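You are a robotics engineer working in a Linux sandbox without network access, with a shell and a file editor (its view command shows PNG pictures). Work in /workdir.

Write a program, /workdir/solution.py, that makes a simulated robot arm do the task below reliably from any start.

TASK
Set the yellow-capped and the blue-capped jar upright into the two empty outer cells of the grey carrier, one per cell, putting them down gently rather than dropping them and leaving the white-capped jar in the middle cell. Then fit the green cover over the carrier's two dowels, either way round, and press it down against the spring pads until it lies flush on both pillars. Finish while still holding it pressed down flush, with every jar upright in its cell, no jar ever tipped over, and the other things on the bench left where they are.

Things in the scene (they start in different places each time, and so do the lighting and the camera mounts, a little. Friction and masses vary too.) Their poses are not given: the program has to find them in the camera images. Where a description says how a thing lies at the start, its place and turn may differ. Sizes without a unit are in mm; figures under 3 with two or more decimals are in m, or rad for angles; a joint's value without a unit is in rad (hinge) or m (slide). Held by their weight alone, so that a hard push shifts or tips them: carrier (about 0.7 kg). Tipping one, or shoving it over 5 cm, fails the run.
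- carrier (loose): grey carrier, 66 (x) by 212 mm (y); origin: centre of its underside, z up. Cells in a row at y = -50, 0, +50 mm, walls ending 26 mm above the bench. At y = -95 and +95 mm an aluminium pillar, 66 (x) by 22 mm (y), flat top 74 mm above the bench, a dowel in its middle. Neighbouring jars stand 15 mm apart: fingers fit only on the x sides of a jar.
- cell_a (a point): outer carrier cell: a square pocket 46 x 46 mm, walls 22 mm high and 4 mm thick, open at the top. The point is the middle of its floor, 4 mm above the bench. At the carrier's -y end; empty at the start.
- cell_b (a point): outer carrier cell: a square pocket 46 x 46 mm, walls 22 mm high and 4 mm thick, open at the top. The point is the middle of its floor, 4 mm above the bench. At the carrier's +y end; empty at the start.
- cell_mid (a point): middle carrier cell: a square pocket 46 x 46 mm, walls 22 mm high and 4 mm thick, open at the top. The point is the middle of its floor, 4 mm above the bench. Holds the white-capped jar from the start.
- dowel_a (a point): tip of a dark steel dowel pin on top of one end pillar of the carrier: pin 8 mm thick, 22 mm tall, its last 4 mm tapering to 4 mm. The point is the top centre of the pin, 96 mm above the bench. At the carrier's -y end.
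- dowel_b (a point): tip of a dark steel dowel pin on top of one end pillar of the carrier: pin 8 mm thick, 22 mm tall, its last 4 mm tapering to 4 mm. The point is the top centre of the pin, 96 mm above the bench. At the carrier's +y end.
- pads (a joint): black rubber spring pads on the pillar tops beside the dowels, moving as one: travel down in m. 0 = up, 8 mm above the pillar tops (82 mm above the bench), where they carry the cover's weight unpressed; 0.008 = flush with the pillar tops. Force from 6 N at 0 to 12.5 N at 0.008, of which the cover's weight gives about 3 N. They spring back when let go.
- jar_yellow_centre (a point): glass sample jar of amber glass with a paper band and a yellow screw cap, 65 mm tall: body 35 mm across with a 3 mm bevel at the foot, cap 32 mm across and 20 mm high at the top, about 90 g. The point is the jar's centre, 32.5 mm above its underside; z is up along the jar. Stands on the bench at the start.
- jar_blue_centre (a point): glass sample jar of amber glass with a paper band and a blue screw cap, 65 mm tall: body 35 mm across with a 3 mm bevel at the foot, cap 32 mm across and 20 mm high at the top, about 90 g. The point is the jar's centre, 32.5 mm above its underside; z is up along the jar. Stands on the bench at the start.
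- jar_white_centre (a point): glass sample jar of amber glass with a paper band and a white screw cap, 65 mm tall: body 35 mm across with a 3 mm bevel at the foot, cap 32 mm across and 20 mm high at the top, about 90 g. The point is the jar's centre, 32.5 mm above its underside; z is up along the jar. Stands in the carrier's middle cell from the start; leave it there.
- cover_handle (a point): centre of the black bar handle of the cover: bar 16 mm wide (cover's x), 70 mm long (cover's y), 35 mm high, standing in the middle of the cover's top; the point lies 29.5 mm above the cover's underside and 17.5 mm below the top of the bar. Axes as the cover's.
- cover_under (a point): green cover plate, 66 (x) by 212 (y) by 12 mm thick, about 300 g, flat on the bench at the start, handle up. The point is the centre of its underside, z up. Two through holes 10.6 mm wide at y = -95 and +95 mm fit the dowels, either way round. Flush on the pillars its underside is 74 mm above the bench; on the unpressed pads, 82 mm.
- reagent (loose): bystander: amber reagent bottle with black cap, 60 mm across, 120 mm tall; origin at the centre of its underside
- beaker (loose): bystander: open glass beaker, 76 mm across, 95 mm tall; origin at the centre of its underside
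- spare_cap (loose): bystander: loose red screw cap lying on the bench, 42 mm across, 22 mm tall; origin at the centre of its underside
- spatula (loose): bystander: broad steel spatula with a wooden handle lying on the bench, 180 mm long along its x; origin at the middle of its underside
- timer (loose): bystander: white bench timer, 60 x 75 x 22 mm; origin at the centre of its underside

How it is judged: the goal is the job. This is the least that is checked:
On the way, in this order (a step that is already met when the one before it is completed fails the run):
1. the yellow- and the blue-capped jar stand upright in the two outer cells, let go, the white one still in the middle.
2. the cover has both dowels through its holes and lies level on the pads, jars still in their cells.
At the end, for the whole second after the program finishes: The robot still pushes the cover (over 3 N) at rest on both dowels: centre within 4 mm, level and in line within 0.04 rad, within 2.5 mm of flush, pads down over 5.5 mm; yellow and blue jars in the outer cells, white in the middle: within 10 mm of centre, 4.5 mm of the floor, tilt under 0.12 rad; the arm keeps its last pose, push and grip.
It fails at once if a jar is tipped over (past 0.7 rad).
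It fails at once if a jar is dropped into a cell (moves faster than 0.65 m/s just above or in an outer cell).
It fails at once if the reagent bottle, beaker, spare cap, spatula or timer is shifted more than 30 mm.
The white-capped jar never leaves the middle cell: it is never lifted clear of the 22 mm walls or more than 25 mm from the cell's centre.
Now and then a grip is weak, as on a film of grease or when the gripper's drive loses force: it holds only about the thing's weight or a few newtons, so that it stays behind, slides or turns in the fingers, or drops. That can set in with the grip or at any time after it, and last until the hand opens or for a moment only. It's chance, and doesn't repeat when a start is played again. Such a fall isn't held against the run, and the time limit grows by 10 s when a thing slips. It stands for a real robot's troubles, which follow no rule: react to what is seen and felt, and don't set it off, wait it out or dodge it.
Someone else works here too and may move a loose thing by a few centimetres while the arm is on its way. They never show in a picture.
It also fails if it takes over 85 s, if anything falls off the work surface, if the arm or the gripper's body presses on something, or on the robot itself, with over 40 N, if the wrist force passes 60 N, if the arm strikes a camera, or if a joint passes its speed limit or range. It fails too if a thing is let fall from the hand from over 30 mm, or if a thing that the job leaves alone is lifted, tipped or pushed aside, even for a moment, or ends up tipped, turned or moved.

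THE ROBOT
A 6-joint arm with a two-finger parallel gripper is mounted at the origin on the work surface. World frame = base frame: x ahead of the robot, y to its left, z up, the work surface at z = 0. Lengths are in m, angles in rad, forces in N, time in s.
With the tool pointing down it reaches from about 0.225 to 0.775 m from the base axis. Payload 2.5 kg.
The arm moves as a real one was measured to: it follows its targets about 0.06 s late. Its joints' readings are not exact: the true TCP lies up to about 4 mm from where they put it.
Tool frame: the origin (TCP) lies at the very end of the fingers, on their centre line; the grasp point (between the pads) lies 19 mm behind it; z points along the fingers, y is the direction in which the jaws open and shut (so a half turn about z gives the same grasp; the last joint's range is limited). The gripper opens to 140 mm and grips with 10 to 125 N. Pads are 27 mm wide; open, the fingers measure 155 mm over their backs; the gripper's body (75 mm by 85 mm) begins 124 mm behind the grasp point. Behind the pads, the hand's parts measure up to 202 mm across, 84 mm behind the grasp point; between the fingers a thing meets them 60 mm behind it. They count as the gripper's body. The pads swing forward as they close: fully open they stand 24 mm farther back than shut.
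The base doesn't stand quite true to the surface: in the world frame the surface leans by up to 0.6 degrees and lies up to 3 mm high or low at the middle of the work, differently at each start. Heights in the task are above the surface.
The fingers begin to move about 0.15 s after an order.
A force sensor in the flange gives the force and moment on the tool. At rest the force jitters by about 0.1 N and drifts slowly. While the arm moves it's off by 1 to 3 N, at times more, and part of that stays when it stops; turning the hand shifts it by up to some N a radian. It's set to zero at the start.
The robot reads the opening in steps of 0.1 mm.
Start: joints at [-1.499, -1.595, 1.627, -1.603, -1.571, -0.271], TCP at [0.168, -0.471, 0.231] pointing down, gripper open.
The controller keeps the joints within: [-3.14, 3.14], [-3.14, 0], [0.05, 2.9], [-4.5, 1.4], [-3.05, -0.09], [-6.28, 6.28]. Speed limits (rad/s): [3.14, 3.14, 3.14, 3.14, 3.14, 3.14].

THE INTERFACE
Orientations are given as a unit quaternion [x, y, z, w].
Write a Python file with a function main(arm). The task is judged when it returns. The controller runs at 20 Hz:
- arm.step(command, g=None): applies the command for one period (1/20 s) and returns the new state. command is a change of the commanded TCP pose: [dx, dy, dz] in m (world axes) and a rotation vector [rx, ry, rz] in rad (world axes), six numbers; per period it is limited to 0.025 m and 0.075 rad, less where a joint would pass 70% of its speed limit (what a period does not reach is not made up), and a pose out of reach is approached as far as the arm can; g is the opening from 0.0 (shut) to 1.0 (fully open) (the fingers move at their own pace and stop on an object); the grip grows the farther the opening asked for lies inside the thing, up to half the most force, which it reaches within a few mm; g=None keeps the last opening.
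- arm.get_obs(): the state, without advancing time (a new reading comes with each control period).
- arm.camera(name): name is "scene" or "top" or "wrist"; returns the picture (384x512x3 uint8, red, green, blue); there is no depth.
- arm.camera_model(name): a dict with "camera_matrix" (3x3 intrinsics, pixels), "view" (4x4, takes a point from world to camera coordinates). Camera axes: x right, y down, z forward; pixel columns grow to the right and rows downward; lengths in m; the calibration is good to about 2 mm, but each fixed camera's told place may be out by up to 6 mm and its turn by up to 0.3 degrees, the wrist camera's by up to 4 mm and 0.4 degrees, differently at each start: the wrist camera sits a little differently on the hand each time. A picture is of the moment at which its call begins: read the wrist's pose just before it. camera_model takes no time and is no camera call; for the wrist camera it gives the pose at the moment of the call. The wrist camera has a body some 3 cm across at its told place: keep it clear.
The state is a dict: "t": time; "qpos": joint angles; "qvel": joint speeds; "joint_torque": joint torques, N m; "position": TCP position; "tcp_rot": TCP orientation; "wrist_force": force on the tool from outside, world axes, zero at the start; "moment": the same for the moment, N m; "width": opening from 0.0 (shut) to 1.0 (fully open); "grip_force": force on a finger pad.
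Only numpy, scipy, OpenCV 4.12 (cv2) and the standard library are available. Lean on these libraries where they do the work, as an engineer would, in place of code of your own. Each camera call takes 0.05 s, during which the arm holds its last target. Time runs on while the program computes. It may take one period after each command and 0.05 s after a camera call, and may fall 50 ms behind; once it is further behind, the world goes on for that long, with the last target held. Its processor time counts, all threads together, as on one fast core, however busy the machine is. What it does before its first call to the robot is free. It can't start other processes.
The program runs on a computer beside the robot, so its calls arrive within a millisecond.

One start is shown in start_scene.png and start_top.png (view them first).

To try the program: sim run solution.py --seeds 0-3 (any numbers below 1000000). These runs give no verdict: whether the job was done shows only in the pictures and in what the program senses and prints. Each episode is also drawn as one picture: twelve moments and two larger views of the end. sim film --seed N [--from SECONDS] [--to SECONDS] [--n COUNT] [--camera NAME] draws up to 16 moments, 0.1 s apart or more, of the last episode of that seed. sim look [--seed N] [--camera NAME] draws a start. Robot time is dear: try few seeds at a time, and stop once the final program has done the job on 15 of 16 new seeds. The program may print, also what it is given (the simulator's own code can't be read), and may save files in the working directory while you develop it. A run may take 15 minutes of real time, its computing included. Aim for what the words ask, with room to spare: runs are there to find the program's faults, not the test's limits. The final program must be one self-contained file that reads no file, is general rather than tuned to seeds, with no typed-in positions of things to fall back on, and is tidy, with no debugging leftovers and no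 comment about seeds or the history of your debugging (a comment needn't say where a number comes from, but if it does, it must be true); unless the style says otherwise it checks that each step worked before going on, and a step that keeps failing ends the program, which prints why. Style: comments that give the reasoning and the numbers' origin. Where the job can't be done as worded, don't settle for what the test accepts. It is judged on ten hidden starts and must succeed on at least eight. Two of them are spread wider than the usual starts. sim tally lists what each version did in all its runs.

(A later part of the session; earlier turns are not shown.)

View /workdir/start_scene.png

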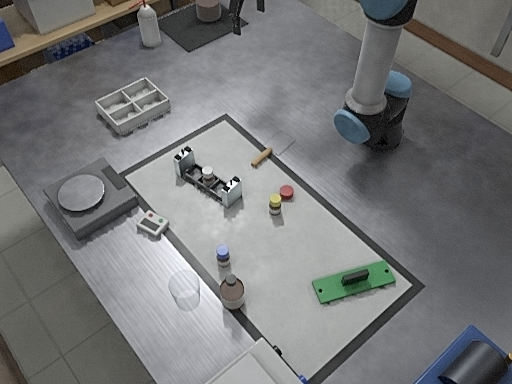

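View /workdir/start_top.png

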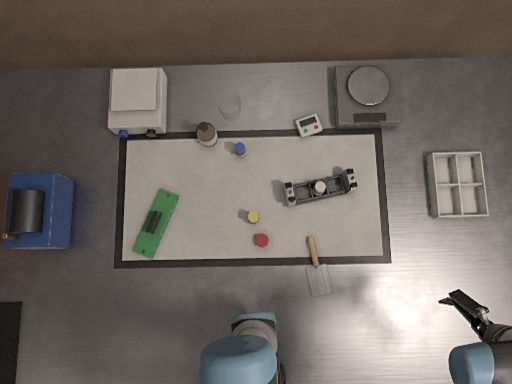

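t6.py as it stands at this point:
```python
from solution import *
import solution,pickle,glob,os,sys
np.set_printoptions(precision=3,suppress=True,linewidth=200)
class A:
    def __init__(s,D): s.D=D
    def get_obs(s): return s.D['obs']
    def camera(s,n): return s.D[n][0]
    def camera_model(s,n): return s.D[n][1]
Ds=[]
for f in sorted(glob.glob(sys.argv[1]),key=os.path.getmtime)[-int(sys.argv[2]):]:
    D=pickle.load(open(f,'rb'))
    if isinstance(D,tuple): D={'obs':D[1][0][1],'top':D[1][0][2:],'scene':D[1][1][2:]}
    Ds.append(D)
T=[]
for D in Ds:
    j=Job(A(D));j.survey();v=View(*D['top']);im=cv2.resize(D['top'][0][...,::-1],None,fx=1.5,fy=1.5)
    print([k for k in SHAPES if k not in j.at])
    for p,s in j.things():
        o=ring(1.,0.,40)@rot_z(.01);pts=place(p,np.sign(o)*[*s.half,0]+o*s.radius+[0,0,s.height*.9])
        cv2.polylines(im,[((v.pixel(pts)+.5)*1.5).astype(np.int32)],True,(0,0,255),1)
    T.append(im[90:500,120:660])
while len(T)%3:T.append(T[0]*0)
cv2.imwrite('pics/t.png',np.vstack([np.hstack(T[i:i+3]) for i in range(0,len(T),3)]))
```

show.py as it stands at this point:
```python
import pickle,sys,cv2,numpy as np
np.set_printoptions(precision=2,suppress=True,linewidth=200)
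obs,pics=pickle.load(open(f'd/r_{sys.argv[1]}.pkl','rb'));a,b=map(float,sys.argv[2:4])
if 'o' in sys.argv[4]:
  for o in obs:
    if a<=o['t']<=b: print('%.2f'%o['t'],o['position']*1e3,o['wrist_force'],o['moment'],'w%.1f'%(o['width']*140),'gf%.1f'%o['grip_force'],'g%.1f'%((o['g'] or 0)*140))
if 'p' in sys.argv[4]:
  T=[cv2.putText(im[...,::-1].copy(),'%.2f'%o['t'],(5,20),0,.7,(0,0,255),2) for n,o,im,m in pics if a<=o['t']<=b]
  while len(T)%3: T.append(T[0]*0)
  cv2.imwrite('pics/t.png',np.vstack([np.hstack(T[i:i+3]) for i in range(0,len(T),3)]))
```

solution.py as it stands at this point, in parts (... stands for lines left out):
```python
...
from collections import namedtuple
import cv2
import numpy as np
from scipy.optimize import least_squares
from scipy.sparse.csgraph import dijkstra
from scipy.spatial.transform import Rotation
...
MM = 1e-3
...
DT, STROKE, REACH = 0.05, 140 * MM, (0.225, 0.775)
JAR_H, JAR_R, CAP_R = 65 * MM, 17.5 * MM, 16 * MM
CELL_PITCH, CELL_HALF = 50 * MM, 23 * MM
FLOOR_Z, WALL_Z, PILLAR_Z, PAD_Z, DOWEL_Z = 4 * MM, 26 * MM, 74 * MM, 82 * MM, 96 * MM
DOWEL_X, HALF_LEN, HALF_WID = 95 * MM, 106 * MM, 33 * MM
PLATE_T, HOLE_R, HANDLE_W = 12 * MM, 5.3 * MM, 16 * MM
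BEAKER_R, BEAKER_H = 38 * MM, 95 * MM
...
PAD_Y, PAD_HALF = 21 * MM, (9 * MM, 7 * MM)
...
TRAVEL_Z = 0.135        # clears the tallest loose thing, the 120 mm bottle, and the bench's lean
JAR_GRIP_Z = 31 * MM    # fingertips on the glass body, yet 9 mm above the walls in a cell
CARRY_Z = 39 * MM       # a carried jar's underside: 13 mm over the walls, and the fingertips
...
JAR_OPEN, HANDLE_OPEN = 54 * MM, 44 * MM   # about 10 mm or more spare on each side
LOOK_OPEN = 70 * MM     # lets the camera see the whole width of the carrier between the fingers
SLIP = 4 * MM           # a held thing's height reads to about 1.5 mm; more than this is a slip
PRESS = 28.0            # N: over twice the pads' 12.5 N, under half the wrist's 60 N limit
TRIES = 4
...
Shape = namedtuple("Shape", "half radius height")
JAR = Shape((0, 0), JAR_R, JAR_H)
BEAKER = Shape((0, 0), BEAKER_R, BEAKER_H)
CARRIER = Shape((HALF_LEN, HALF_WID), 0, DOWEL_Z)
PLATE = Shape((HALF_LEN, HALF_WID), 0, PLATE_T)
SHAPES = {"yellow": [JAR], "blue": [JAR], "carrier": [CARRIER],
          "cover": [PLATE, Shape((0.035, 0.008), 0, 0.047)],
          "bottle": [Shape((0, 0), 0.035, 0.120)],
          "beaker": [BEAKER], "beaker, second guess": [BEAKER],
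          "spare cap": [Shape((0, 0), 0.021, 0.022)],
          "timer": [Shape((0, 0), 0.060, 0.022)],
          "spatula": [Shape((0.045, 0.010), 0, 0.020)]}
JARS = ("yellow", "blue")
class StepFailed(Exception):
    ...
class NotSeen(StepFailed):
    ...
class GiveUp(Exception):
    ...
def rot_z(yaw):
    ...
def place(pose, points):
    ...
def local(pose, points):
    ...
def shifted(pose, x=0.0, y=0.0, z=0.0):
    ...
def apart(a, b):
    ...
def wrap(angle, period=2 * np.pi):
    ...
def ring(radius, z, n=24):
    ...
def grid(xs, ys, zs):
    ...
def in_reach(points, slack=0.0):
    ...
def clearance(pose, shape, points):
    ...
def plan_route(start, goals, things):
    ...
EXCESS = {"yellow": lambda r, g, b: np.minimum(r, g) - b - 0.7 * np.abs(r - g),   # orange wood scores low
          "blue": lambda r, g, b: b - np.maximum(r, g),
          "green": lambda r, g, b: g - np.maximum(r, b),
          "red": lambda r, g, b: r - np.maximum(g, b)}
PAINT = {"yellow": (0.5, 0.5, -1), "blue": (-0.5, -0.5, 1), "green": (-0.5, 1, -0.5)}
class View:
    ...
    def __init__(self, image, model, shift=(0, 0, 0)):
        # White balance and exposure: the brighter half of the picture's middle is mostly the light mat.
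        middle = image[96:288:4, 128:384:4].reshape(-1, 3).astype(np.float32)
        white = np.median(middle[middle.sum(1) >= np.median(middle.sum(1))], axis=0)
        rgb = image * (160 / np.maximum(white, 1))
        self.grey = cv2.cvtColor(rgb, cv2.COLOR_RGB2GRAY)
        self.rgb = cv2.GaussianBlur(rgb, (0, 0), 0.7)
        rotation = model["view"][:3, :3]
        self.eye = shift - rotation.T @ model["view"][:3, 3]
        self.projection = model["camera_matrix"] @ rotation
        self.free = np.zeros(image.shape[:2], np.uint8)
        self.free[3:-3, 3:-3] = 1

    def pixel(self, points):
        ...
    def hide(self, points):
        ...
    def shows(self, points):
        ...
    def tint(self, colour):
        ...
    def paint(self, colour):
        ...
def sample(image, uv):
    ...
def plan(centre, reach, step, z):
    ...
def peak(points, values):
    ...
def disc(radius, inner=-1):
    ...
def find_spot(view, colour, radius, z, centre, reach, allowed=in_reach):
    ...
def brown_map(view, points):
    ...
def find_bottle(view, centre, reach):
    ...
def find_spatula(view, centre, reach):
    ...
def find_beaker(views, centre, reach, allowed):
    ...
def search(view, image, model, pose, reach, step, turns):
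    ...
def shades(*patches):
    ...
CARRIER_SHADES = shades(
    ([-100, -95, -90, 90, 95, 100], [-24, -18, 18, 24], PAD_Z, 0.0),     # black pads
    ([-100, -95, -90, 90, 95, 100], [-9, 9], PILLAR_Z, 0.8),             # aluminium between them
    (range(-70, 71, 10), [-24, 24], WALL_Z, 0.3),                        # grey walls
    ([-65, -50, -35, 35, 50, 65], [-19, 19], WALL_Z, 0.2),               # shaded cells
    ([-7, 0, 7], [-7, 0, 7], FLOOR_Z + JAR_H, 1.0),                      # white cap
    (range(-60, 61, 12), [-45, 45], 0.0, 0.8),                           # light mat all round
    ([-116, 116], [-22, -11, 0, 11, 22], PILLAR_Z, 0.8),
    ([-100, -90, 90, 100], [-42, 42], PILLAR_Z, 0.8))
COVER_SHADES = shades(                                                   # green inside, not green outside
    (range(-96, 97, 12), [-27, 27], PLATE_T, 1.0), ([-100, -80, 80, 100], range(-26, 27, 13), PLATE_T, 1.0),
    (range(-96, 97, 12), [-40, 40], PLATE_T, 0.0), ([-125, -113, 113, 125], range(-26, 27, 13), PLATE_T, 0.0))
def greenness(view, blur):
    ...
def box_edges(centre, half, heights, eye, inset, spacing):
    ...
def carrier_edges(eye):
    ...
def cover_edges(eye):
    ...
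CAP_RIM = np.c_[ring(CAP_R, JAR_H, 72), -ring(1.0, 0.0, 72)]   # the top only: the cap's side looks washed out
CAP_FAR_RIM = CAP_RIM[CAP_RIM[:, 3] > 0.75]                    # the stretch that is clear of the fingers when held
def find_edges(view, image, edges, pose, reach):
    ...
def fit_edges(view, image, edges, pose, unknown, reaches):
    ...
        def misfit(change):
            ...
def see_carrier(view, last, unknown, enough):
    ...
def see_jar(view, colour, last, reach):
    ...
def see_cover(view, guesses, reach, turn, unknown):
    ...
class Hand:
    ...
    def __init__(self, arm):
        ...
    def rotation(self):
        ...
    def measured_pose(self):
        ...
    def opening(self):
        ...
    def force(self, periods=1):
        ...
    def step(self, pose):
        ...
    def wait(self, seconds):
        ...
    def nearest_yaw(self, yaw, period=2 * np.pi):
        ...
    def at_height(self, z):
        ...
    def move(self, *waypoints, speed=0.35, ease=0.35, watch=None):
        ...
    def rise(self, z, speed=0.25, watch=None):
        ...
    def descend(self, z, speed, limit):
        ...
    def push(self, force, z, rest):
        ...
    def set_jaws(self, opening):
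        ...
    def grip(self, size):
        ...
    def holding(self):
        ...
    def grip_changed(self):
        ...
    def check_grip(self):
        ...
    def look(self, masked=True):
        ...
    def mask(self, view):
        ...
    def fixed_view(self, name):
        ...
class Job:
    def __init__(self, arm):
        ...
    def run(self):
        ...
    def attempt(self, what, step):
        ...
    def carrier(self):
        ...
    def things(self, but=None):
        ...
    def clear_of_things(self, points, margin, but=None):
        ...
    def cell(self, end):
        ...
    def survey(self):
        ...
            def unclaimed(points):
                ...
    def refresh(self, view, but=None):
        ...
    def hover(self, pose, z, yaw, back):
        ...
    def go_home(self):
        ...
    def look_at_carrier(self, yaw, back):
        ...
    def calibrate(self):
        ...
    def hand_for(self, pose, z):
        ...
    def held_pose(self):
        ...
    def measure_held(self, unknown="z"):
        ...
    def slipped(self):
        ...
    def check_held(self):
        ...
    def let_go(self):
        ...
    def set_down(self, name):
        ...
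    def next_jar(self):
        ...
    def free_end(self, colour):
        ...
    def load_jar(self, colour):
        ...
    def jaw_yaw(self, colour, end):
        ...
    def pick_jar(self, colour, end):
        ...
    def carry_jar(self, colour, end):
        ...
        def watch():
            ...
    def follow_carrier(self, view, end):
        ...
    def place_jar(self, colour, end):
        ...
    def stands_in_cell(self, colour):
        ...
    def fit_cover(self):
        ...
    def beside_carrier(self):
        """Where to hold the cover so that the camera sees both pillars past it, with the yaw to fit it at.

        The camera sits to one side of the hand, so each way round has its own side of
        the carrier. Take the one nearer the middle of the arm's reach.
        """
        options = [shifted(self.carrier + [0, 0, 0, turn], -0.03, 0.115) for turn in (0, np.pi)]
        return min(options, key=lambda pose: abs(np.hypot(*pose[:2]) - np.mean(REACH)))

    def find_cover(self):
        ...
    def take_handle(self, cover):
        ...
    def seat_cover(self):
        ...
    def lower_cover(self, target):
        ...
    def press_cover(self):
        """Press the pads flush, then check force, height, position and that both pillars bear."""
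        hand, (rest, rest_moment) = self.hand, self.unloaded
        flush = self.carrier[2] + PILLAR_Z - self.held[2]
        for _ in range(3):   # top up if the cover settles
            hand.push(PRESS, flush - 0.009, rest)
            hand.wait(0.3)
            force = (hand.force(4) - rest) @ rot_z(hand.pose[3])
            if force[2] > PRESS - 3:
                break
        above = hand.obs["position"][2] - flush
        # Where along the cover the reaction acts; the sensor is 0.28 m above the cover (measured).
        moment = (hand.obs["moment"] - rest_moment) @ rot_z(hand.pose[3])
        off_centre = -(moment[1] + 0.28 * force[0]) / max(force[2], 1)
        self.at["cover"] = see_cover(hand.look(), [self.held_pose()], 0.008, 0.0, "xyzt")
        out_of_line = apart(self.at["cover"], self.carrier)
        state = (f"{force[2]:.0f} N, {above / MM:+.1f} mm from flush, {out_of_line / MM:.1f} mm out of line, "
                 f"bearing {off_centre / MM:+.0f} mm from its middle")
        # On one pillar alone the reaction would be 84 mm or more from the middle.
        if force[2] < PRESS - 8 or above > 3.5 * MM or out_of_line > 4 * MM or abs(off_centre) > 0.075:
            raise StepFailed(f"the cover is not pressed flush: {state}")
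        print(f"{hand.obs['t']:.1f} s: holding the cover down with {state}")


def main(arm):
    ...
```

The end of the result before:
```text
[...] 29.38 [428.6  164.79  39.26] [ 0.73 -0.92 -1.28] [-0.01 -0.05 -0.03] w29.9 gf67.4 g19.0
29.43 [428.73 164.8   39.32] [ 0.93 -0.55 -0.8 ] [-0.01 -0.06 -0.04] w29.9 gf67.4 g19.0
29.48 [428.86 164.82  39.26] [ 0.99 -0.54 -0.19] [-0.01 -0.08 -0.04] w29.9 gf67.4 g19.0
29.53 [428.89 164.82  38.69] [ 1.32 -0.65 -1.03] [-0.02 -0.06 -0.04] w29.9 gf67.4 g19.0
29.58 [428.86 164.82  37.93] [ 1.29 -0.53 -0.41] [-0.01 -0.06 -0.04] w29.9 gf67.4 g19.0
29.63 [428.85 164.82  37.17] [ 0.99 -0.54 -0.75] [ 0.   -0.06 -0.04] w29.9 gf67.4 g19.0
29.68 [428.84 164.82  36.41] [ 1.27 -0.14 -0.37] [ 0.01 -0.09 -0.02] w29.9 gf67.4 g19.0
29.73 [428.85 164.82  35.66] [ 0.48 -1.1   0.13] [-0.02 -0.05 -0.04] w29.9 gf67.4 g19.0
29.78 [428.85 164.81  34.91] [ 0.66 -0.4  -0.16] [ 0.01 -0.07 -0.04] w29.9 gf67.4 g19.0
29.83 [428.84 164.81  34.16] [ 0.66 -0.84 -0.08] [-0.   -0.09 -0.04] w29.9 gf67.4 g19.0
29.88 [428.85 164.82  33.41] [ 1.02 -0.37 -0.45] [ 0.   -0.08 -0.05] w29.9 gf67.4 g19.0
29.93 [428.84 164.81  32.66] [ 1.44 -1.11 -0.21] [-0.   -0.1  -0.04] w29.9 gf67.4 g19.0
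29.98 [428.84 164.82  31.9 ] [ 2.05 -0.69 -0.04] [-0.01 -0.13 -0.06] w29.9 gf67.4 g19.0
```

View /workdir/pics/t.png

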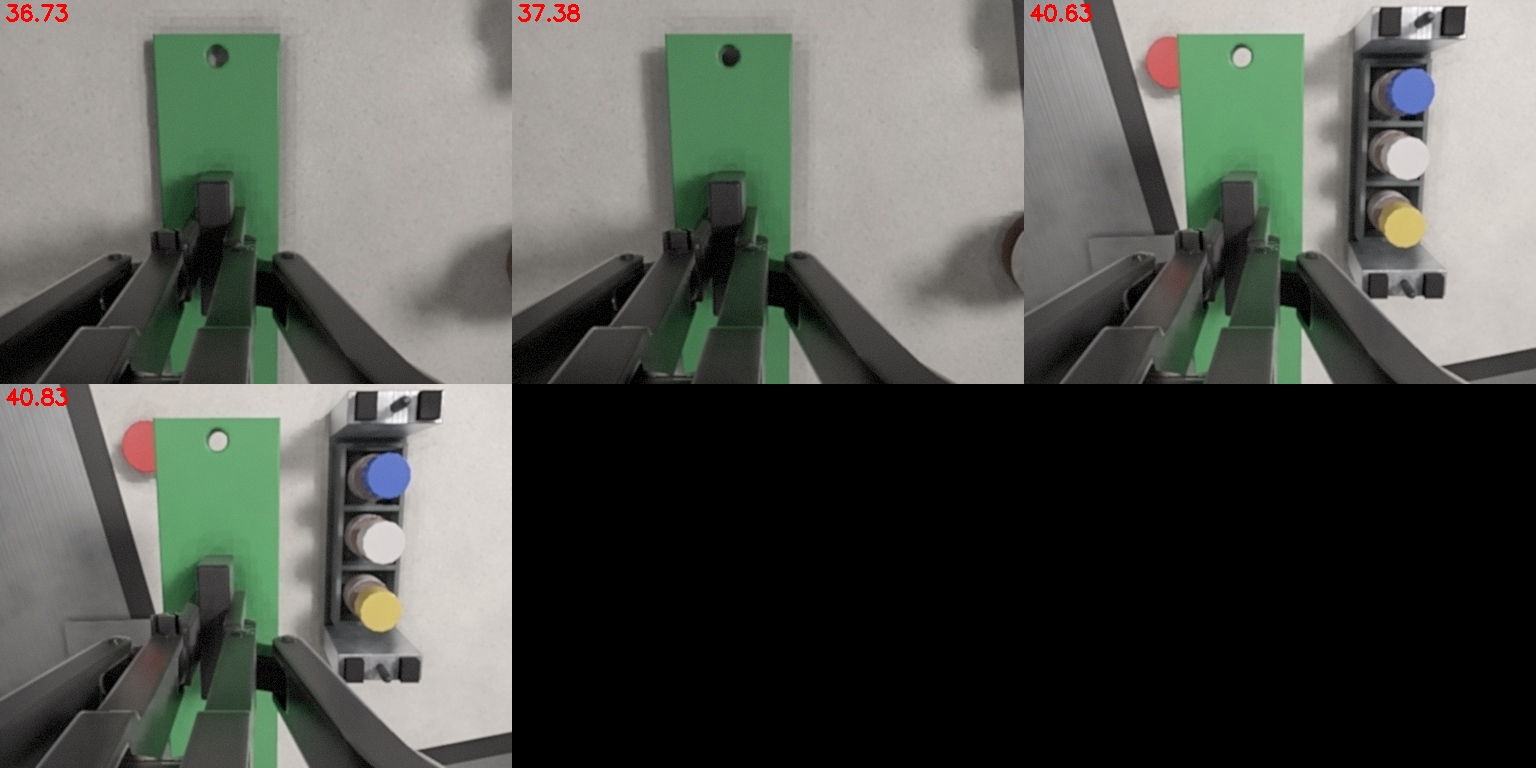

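```bash
cd /workdir; python3 - <<'E'
s=open('solution.py').read()
s=s.replace('''the brighter half of the picture's middle is mostly the light mat.
        middle = image[96:288:4, 128:384:4].reshape(-1, 3).astype(np.float32)
        white = np.median(middle[middle.sum(1) >= np.median(middle.sum(1))], axis=0)
''','''in the picture's middle, the brighter half of
        # what is nearly colourless is mostly the light mat.
        middle = image[64:288:4, 96:416:4].reshape(-1, 3).astype(np.float32)
        middle = middle[middle.min(1) >= 0.75 * middle.max(1)]
        white = np.median(middle[middle.sum(1) >= np.median(middle.sum(1))], axis=0)
''')
s=s.replace("-0.03, 0.115)","-0.022, 0.12)")
s=s.replace('''        flush = self.carrier[2] + PILLAR_Z - self.held[2]
''','''        on_pads, flush = hand.obs["position"][2], self.carrier[2] + PILLAR_Z - self.held[2]
''').replace('''        above = hand.obs["position"][2] - flush
''','''        travel, above = on_pads - hand.obs["position"][2], hand.obs["position"][2] - flush
''').replace("{above / MM:+.1f} mm from flush,","{travel / MM:.1f} mm down from the pads' tops,")
s=s.replace('''        # On one pillar alone the reaction would be 84 mm or more from the middle.
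        if force[2] < PRESS - 8 or above > 3.5 * MM or out_of_line > 4 * MM or abs(off_centre) > 0.075:
''','''        # Finding the pads used up to 2 mm of their 8 mm; the height by sight is only good to 4 mm.
        # On one pillar alone the reaction would be 84 mm or more from the middle.
        down = travel > 6 * MM and above < 5 * MM
        if force[2] < PRESS - 8 or not down or out_of_line > 4 * MM or abs(off_centre) > 0.075:
''')
open('solution.py','w').write(s)
E
python3 t6.py 'd/s_*' 12 | sort | uniq -c;  python3 t6.py 'd/r_*.pkl' 12 | sort | uniq -c
cat > t7.py <<'E'
from solution import *
import pickle,sys
np.set_printoptions(precision=2,suppress=True,linewidth=200)
for r in sys.argv[1:]:
  obs,pics=pickle.load(open(f'd/r_{r}.pkl','rb'))
  for n,o,im,m in pics:
    if n=='wrist' and 10<o['width']*140<17:
        h=Hand.__new__(Hand);h.obs=o;p=h.measured_pose();v=h.mask(View(im,m))
        c=see_cover(v,[p-[0,0,.013+s,0] for s in (0,.012,.024)],.012,0,'xyzt');print(r,round(o['t'],1),local(p,c[:3])*1e3)
E
python3 t7.py 0069774 0072030
```

```text
     10 ['beaker, second guess']
      2 []
      7 ['beaker, second guess']
      3 []
0069774 36.1 [  0.47   0.38 -13.26]
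0069774 36.8 [  0.44   0.45 -13.51]
0069774 40.0 [ -0.05   0.68 -12.6 ]
0069774 40.2 [ -0.04   0.69 -12.56]
0069774 52.6 [  0.3    0.37 -12.81]
0069774 53.2 [  0.32   0.72 -12.81]
0069774 55.7 [ -0.01   0.88 -12.44]
0069774 55.9 [ -0.02   0.88 -12.42]
0069774 68.4 [  0.12   0.28 -12.82]
0069774 69.0 [  0.21   0.41 -12.71]
0069774 71.5 [ -0.12   0.51 -12.34]
0069774 71.7 [ -0.12   0.53 -12.43]
0069774 84.2 [  0.15   0.29 -12.88]
0069774 84.9 [  0.19   0.38 -12.8 ]
0072030 36.7 [ -1.17   1.38 -12.83]
0072030 37.4 [ -1.14   1.4  -13.25]
0072030 40.6 [ -1.09   1.36 -14.  ]
0072030 40.8 [ -1.09   1.36 -13.99]
0072030 50.8 [ -0.72   1.15 -12.75]
0072030 51.4 [ -0.69   1.26 -13.15]
0072030 53.1 [ -0.61   1.26 -14.15]
0072030 53.3 [ -0.61   1.27 -14.09]
0072030 63.2 [ -0.67   1.15 -12.7 ]
0072030 63.8 [ -0.62   1.25 -13.2 ]
0072030 65.5 [ -0.56   1.25 -14.06]
0072030 65.7 [ -0.57   1.26 -14.06]
0072030 75.6 [ -0.63   1.13 -12.74]
0072030 76.2 [ -0.55   1.26 -13.25]
0072030 77.9 [ -0.52   1.29 -14.14]
0072030 78.1 [ -0.5    1.26 -14.09]
```

```bash
cd /workdir; cat solution.py wrapdev.py > dev.py; sim run dev.py --seeds 20-27
```

```text
seed 20: ran (48.22 s, 0.57 s of it while the program computed)
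  peaks (forces smoothed over 0.04 s; joint_speed as a share of its limit): {'wrist_N': 26.64, 'joint_speed': 0.59}; upsets: ['jar_yellow was moved 26 mm at 1.9 s']
  printed:
    46.9 s: holding the cover down with 29 N, 7.8 mm down from the pads' tops, 0.5 mm out of line, bearing +14 mm from its middle
    d/r_0068789
seed 21: ran (55.78 s, 0.62 s of it while the program computed)
  peaks (forces smoothed over 0.04 s; joint_speed as a share of its limit): {'wrist_N': 26.09, 'joint_speed': 0.53}
  printed:
    8.9 s, loading the yellow jar: the grip gave way
    54.4 s: holding the cover down with 28 N, 7.9 mm down from the pads' tops, 0.5 mm out of line, bearing +7 mm from its middle
    d/r_0059653
seed 22: ran (55.88 s, 0.62 s of it while the program computed)
  peaks (forces smoothed over 0.04 s; joint_speed as a share of its limit): {'wrist_N': 26.19, 'joint_speed': 0.46}
  printed:
    23.6 s, loading the blue jar: the grip gave way
    54.5 s: holding the cover down with 28 N, 7.7 mm down from the pads' tops, 0.4 mm out of line, bearing +13 mm from its middle
    d/r_0075527
seed 23: ran (47.58 s, 0.62 s of it while the program computed)
  peaks (forces smoothed over 0.04 s; joint_speed as a share of its limit): {'wrist_N': 26.01, 'joint_speed': 0.48}; upsets: ['jar_yellow was moved 27 mm at 4.5 s']
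  printed:
    46.2 s: holding the cover down with 28 N, 8.3 mm down from the pads' tops, 0.5 mm out of line, bearing +2 mm from its middle
    d/r_0067510
seed 24: ran (25.92 s, 0.57 s of it while the program computed)
  peaks (forces smoothed over 0.04 s; joint_speed as a share of its limit): {'wrist_N': 14.17, 'joint_speed': 0.41}; upsets: ['jar_yellow was moved 35 mm at 4.3 s']
  printed:
    8.4 s, loading the yellow jar: the cap is out of place in the fingers
    13.5 s, loading the yellow jar: the cap is out of place in the fingers
    18.7 s, loading the yellow jar: the cap is out of place in the fingers
    23.8 s, loading the yellow jar: the cap is out of place in the fingers
    Stopped: loading the yellow jar failed 4 times.
    d/r_0071531
seed 25: ran (50.29 s, 0.59 s of it while the program computed)
  peaks (forces smoothed over 0.04 s; joint_speed as a share of its limit): {'wrist_N': 27.46, 'joint_speed': 0.51}
  printed:
    48.9 s: holding the cover down with 29 N, 8.0 mm down from the pads' tops, 0.4 mm out of line, bearing +5 mm from its middle
    d/r_0072125
seed 26: ran (63.68 s, 0.58 s of it while the program computed)
  peaks (forces smoothed over 0.04 s; joint_speed as a share of its limit): {'wrist_N': 26.07, 'joint_speed': 0.57}
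  printed:
    22.3 s, loading the blue jar: the grip is weak
    27.2 s, loading the blue jar: the grip is weak
    32.0 s, loading the blue jar: the grip is weak
    62.3 s: holding the cover down with 29 N, 8.1 mm down from the pads' tops, 0.3 mm out of line, bearing -6 mm from its middle
    d/r_0071495
seed 27: ran (57.06 s, 0.56 s of it while the program computed)
  peaks (forces smoothed over 0.04 s; joint_speed as a share of its limit): {'wrist_N': 25.77, 'joint_speed': 0.49}; upsets: ['jar_yellow was moved 32 mm at 1.9 s']
  printed:
    24.5 s, loading the blue jar: the grip gave way
    55.7 s: holding the cover down with 28 N, 8.4 mm down from the pads' tops, 0.7 mm out of line, bearing -1 mm from its middle
    d/r_0062690
seed 20 drawn, picture: /workdir/pics/film_35_20.png
seed 21 drawn, picture: /workdir/pics/film_35_21.png
seed 22 drawn, picture: /workdir/pics/film_35_22.png
seed 23 drawn, picture: /workdir/pics/film_35_23.png
seed 24 drawn, picture: /workdir/pics/film_35_24.png
seed 25 drawn, picture: /workdir/pics/film_35_25.png
seed 26 drawn, picture: /workdir/pics/film_35_26.png
seed 27 drawn, picture: /workdir/pics/film_35_27.png
8 run
```

```bash
cd /workdir; cat d/r_0071531.txt | cut -c1-220; python3 show.py 0071531 3 14 p; python3 show.py 0071495 21.6 22.7 o;python3 show.py 0071495 26.7 27.3 o; python3 show.py 0071495 36.3 37.2 o; grep -h -B1 -A4 'held.*-3[4-9]\.\|held.*-[45][0-9]\.' d/r_0059653.txt d/r_0075527.txt d/r_0062690.txt
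```

View /workdir/pics/t.png

```text
0.00 {'bottle': [0.71, 0.203, 0.0], 'spatula': [0.414, -0.202, 2.897], 'yellow': [0.534, -0.008, 0.0], 'blue': [0.552, 0.094, 0.0], 'spare cap': [0.382, -0.026, 0.0], 'cover': [0.446, 0.344, 0.55], 'carrier': [0.563, -0.
2.27 see_carrier [ 0.5749 -0.2662 -0.0053  1.5781] {'score': 0.88, 'agree': [46, 100, 66, 102]}
3.92 see_carrier [ 0.5671 -0.2586 -0.0024  1.5791] {'score': 0.92, 'agree': [40, 154, 153, 153]}
3.92 shift [-0.0078 -0.0001  0.    ]
5.17 see_jar [ 0.508  -0.0338 -0.0024  0.    ] {'score': 0.28, 'agree': [154, 153, 153, 41]}
6.47 see_jar [ 0.508  -0.0346 -0.0024  0.    ] {'score': 0.29, 'agree': [153, 153, 41, 63]}
8.38 !! measure_held the cap is out of place in the fingers {'score': 0.29, 'agree': [153, 41, 63, 4]}
8.57 !! measure_held the cap is out of place in the fingers {'score': 0.29, 'agree': [41, 63, 4, 4]}
8.82 touch 0.0290 5.3899
10.38 see_jar [ 0.5042 -0.034  -0.0024  0.    ] {'score': 0.29, 'agree': [63, 4, 4, 72]}
11.62 see_jar [ 0.5041 -0.0345 -0.0024  0.    ] {'score': 0.29, 'agree': [4, 4, 72, 63]}
13.53 !! measure_held the cap is out of place in the fingers {'score': 0.29, 'agree': [4, 72, 63, 3]}
13.72 !! measure_held the cap is out of place in the fingers {'score': 0.29, 'agree': [72, 63, 3, 4]}
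13.97 touch 0.0290 5.3819
15.53 see_jar [ 0.5004 -0.0341 -0.0024  0.    ] {'score': 0.29, 'agree': [63, 3, 4, 72]}
16.77 see_jar [ 0.5002 -0.0345 -0.0024  0.    ] {'score': 0.29, 'agree': [3, 4, 72, 63]}
18.68 !! measure_held the cap is out of place in the fingers {'score': 0.29, 'agree': [4, 72, 63, 3]}
18.88 !! measure_held the cap is out of place in the fingers {'score': 0.29, 'agree': [72, 63, 3, 4]}
19.12 touch 0.0290 5.3836
20.68 see_jar [ 0.4965 -0.0341 -0.0024  0.    ] {'score': 0.29, 'agree': [63, 3, 4, 72]}
21.93 see_jar [ 0.4963 -0.0345 -0.0024  0.    ] {'score': 0.29, 'agree': [3, 4, 72, 63]}
23.82 !! measure_held the cap is out of place in the fingers {'score': 0.29, 'agree': [4, 72, 63, 3]}
24.02 !! measure_held the cap is out of place in the fingers {'score': 0.29, 'agree': [72, 63, 3, 4]}
24.27 touch 0.0290 5.3815
21.63 [666.07 105.36  29.9 ] [-0.03  0.3   0.11] [ 0.02  0.   -0.01] w53.9 gf0.0 g44.9
21.68 [666.07 105.36  29.91] [0.1  0.2  0.11] [ 0.02  0.01 -0.01] w51.1 gf0.0 g41.9
21.73 [666.08 105.37  29.91] [0.19 0.05 0.04] [ 0.02  0.01 -0.  ] w48.1 gf0.0 g38.9
21.78 [666.07 105.36  29.91] [ 0.19  0.12 -0.  ] [ 0.02  0.01 -0.01] w45.1 gf0.0 g35.9
21.83 [666.07 105.36  29.91] [0.14 0.2  0.19] [ 0.03  0.01 -0.01] w42.1 gf0.0 g32.9
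21.88 [666.08 105.36  29.91] [-0.06  0.24  0.07] [ 0.02  0.01 -0.01] w39.1 gf0.0 g29.9
21.93 [666.07 105.36  29.91] [0.01 0.18 0.17] [ 0.03 -0.02 -0.01] w36.0 gf0.1 g26.9
21.98 [666.15 105.35  30.02] [-0.06  0.27  1.04] [ 0.01  0.03 -0.  ] w33.4 gf12.0 g23.9
22.03 [666.28 105.37  30.23] [-0.29 -0.47  2.9 ] [0.01 0.16 0.01] w31.3 gf37.6 g20.9
22.08 [666.41 105.34  30.42] [ 0.43 -0.55  4.24] [ 0.    0.15 -0.  ] w29.6 gf61.4 g19.0
22.13 [666.4  105.35  30.41] [ 0.87 -0.33  3.  ] [ 0.03 -0.15 -0.  ] w29.6 gf61.5 g19.0
22.18 [666.42 105.36  30.39] [ 0.36 -0.69  3.85] [ 0.   -0.01  0.01] w29.6 gf61.4 g19.0
22.23 [666.21 105.36  30.16] [ 0.3  -0.08 -0.82] [ 0.02  0.03 -0.01] w33.3 gf13.8 g19.0
22.28 [666.06 105.36  29.95] [0.57 0.25 0.14] [ 0.03  0.03 -0.04] w34.3 gf3.3 g19.0
22.33 [666.07 105.36  29.92] [0.71 0.21 0.34] [ 0.02  0.03 -0.04] w34.4 gf2.3 g19.0
22.38 [666.07 105.36  29.92] [ 0.76  0.41 -0.07] [ 0.02  0.03 -0.04] w34.4 gf2.1 g19.0
22.43 [666.08 105.36  29.92] [0.68 0.2  0.08] [ 0.03  0.03 -0.03] w34.4 gf2.1 g19.0
22.48 [666.08 105.37  29.92] [0.8  0.14 0.46] [ 0.03  0.03 -0.04] w34.4 gf2.1 g19.0
22.53 [666.07 105.36  29.93] [0.69 0.43 0.24] [ 0.02  0.03 -0.03] w34.4 gf2.1 g54.0
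22.58 [666.07 105.37  29.92] [0.64 0.12 0.02] [ 0.02  0.04 -0.03] w34.4 gf2.1 g54.0
22.63 [666.08 105.36  29.92] [0.86 0.15 0.5 ] [ 0.02  0.03 -0.03] w34.4 gf2.1 g54.0
22.68 [666.07 105.36  29.91] [0.82 0.3  0.23] [ 0.02  0.   -0.03] w44.3 gf0.0 g54.0
26.73 [665.56 105.19  29.91] [-0.25  0.08  0.37] [ 0.03  0.02 -0.  ] w39.1 gf0.0 g29.9
26.78 [665.57 105.18  29.91] [-0.42  0.31  0.4 ] [0.03 0.02 0.  ] w36.0 gf0.0 g26.9
26.83 [665.65 105.18  30.03] [0.42 0.05 1.39] [ 0.01  0.05 -0.01] w33.4 gf12.0 g23.9
26.88 [665.78 105.17  30.23] [-0.26  0.05  3.48] [ 0.03  0.19 -0.01] w31.3 gf37.6 g20.9
26.93 [665.89 105.17  30.41] [-0.07 -0.27  4.54] [ 0.01  0.16 -0.02] w29.6 gf61.4 g19.0
26.98 [665.9  105.18  30.42] [ 0.3  -0.11  3.13] [ 0.04 -0.15  0.  ] w29.6 gf61.5 g19.0
27.03 [665.91 105.18  30.39] [ 0.37 -0.15  4.02] [ 0.03 -0.01 -0.  ] w29.6 gf61.4 g19.0
27.08 [665.69 105.19  30.15] [ 0.18 -0.13 -1.25] [ 0.01  0.03 -0.  ] w33.3 gf13.9 g19.0
27.13 [665.54 105.19  29.93] [ 0.31 -0.03 -0.54] [ 0.01  0.03 -0.02] w34.3 gf3.2 g19.0
27.18 [665.55 105.19  29.91] [ 0.36 -0.19 -0.13] [ 0.01  0.04 -0.01] w34.4 gf1.9 g19.0
27.23 [665.56 105.2   29.91] [ 0.33  0.04 -0.1 ] [ 0.01  0.04 -0.01] w34.4 gf1.9 g19.0
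27.28 [665.56 105.18  29.92] [ 0.34  0.01 -0.35] [ 0.    0.04 -0.02] w34.4 gf1.8 g19.0
36.33 [664.43 105.03  29.91] [ 0.12  0.25 -0.17] [ 0.01  0.   -0.01] w45.1 gf0.0 g35.9
36.38 [664.43 105.03  29.91] [ 0.2   0.02 -0.19] [ 0.01 -0.   -0.01] w42.1 gf0.0 g32.9
36.43 [664.43 105.03  29.9 ] [-0.    0.39 -0.  ] [ 0.01 -0.01 -0.01] w39.1 gf0.0 g29.9
36.48 [664.43 105.03  29.91] [ 0.12  0.22 -0.02] [ 0.01  0.   -0.  ] w36.0 gf0.0 g26.9
36.53 [664.51 105.02  30.02] [-0.04  0.12  0.92] [-0.    0.03 -0.01] w33.4 gf12.0 g23.9
36.58 [664.64 105.02  30.22] [-0.61 -0.1   2.69] [0.   0.16 0.  ] w31.3 gf37.6 g20.9
36.63 [664.75 105.02  30.41] [-1.15  0.26  4.27] [0.01 0.16 0.01] w29.6 gf61.4 g19.0
36.68 [664.75 105.02  30.4 ] [-1.02  0.04  4.5 ] [0.01 0.15 0.02] w29.6 gf61.4 g19.0
36.73 [664.75 105.02  30.4 ] [-0.87 -0.11  4.62] [0.01 0.15 0.02] w29.6 gf61.4 g19.0
36.78 [664.75 105.02  30.4 ] [-1.09  0.46  4.58] [0.02 0.15 0.02] w29.6 gf61.4 g19.0
36.83 [664.75 105.02  30.4 ] [-1.1   0.22  4.69] [0.01 0.14 0.02] w29.6 gf61.4 g19.0
36.93 [664.72 105.03  30.45] [-0.15 -0.41  1.92] [ 0.02 -0.11  0.02] w29.6 gf61.2 g19.0
36.98 [664.42 105.03  30.72] [-1.17  0.03 -1.57] [0.02 0.03 0.02] w29.6 gf61.3 g19.0
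37.03 [664.16 105.03  32.17] [ 0.09  0.11 -2.61] [-0.    0.   -0.01] w29.6 gf61.3 g19.0
37.08 [664.1  105.04  35.31] [ 0.15  1.06 -1.96] [ 0.01 -0.   -0.02] w29.6 gf61.3 g19.0
37.13 [664.17 105.04  39.73] [ 0.24  0.15 -1.97] [-0.02 -0.03 -0.  ] w29.6 gf61.3 g19.0
37.18 [664.29 105.04  44.68] [ 0.5   1.   -1.32] [-0.01 -0.03 -0.  ] w29.6 gf61.3 g19.0
8.28 route [[0.629, -0.102], [0.587, -0.129], [0.542, -0.217]]
9.07   held [  0.0833   0.     -34.4839] 0.0000 0.0000 13
10.38 touch 0.0385 8.3460
11.88 see_jar [ 0.6291 -0.1016  0.0041  0.    ] {'score': 0.22, 'agree': [51, 17, 13, 72]}
13.07 see_jar [ 0.6289 -0.1018  0.0041  0.    ] {'score': 0.22, 'agree': [17, 13, 72, 50]}
14.97   held [  0.2913   0.     -31.    ] 0.0000 0.0000 17
--
22.43   held [  1.4482   0.     -31.2975] 0.0000 0.0000 17
23.77   held [  1.4482   0.     -41.4941] 0.0000 0.0000 17
25.23 touch 0.0351 11.8476
27.62 see_jar [ 0.6043 -0.1401 -0.0028  0.    ] {'score': 0.37, 'agree': [16, 17, 17, 65]}
28.88 see_jar [ 0.6047 -0.1405 -0.0028  0.    ] {'score': 0.36, 'agree': [17, 17, 65, 35]}
30.77   held [  0.6344   0.     -31.    ] 0.0000 0.0000 17
```

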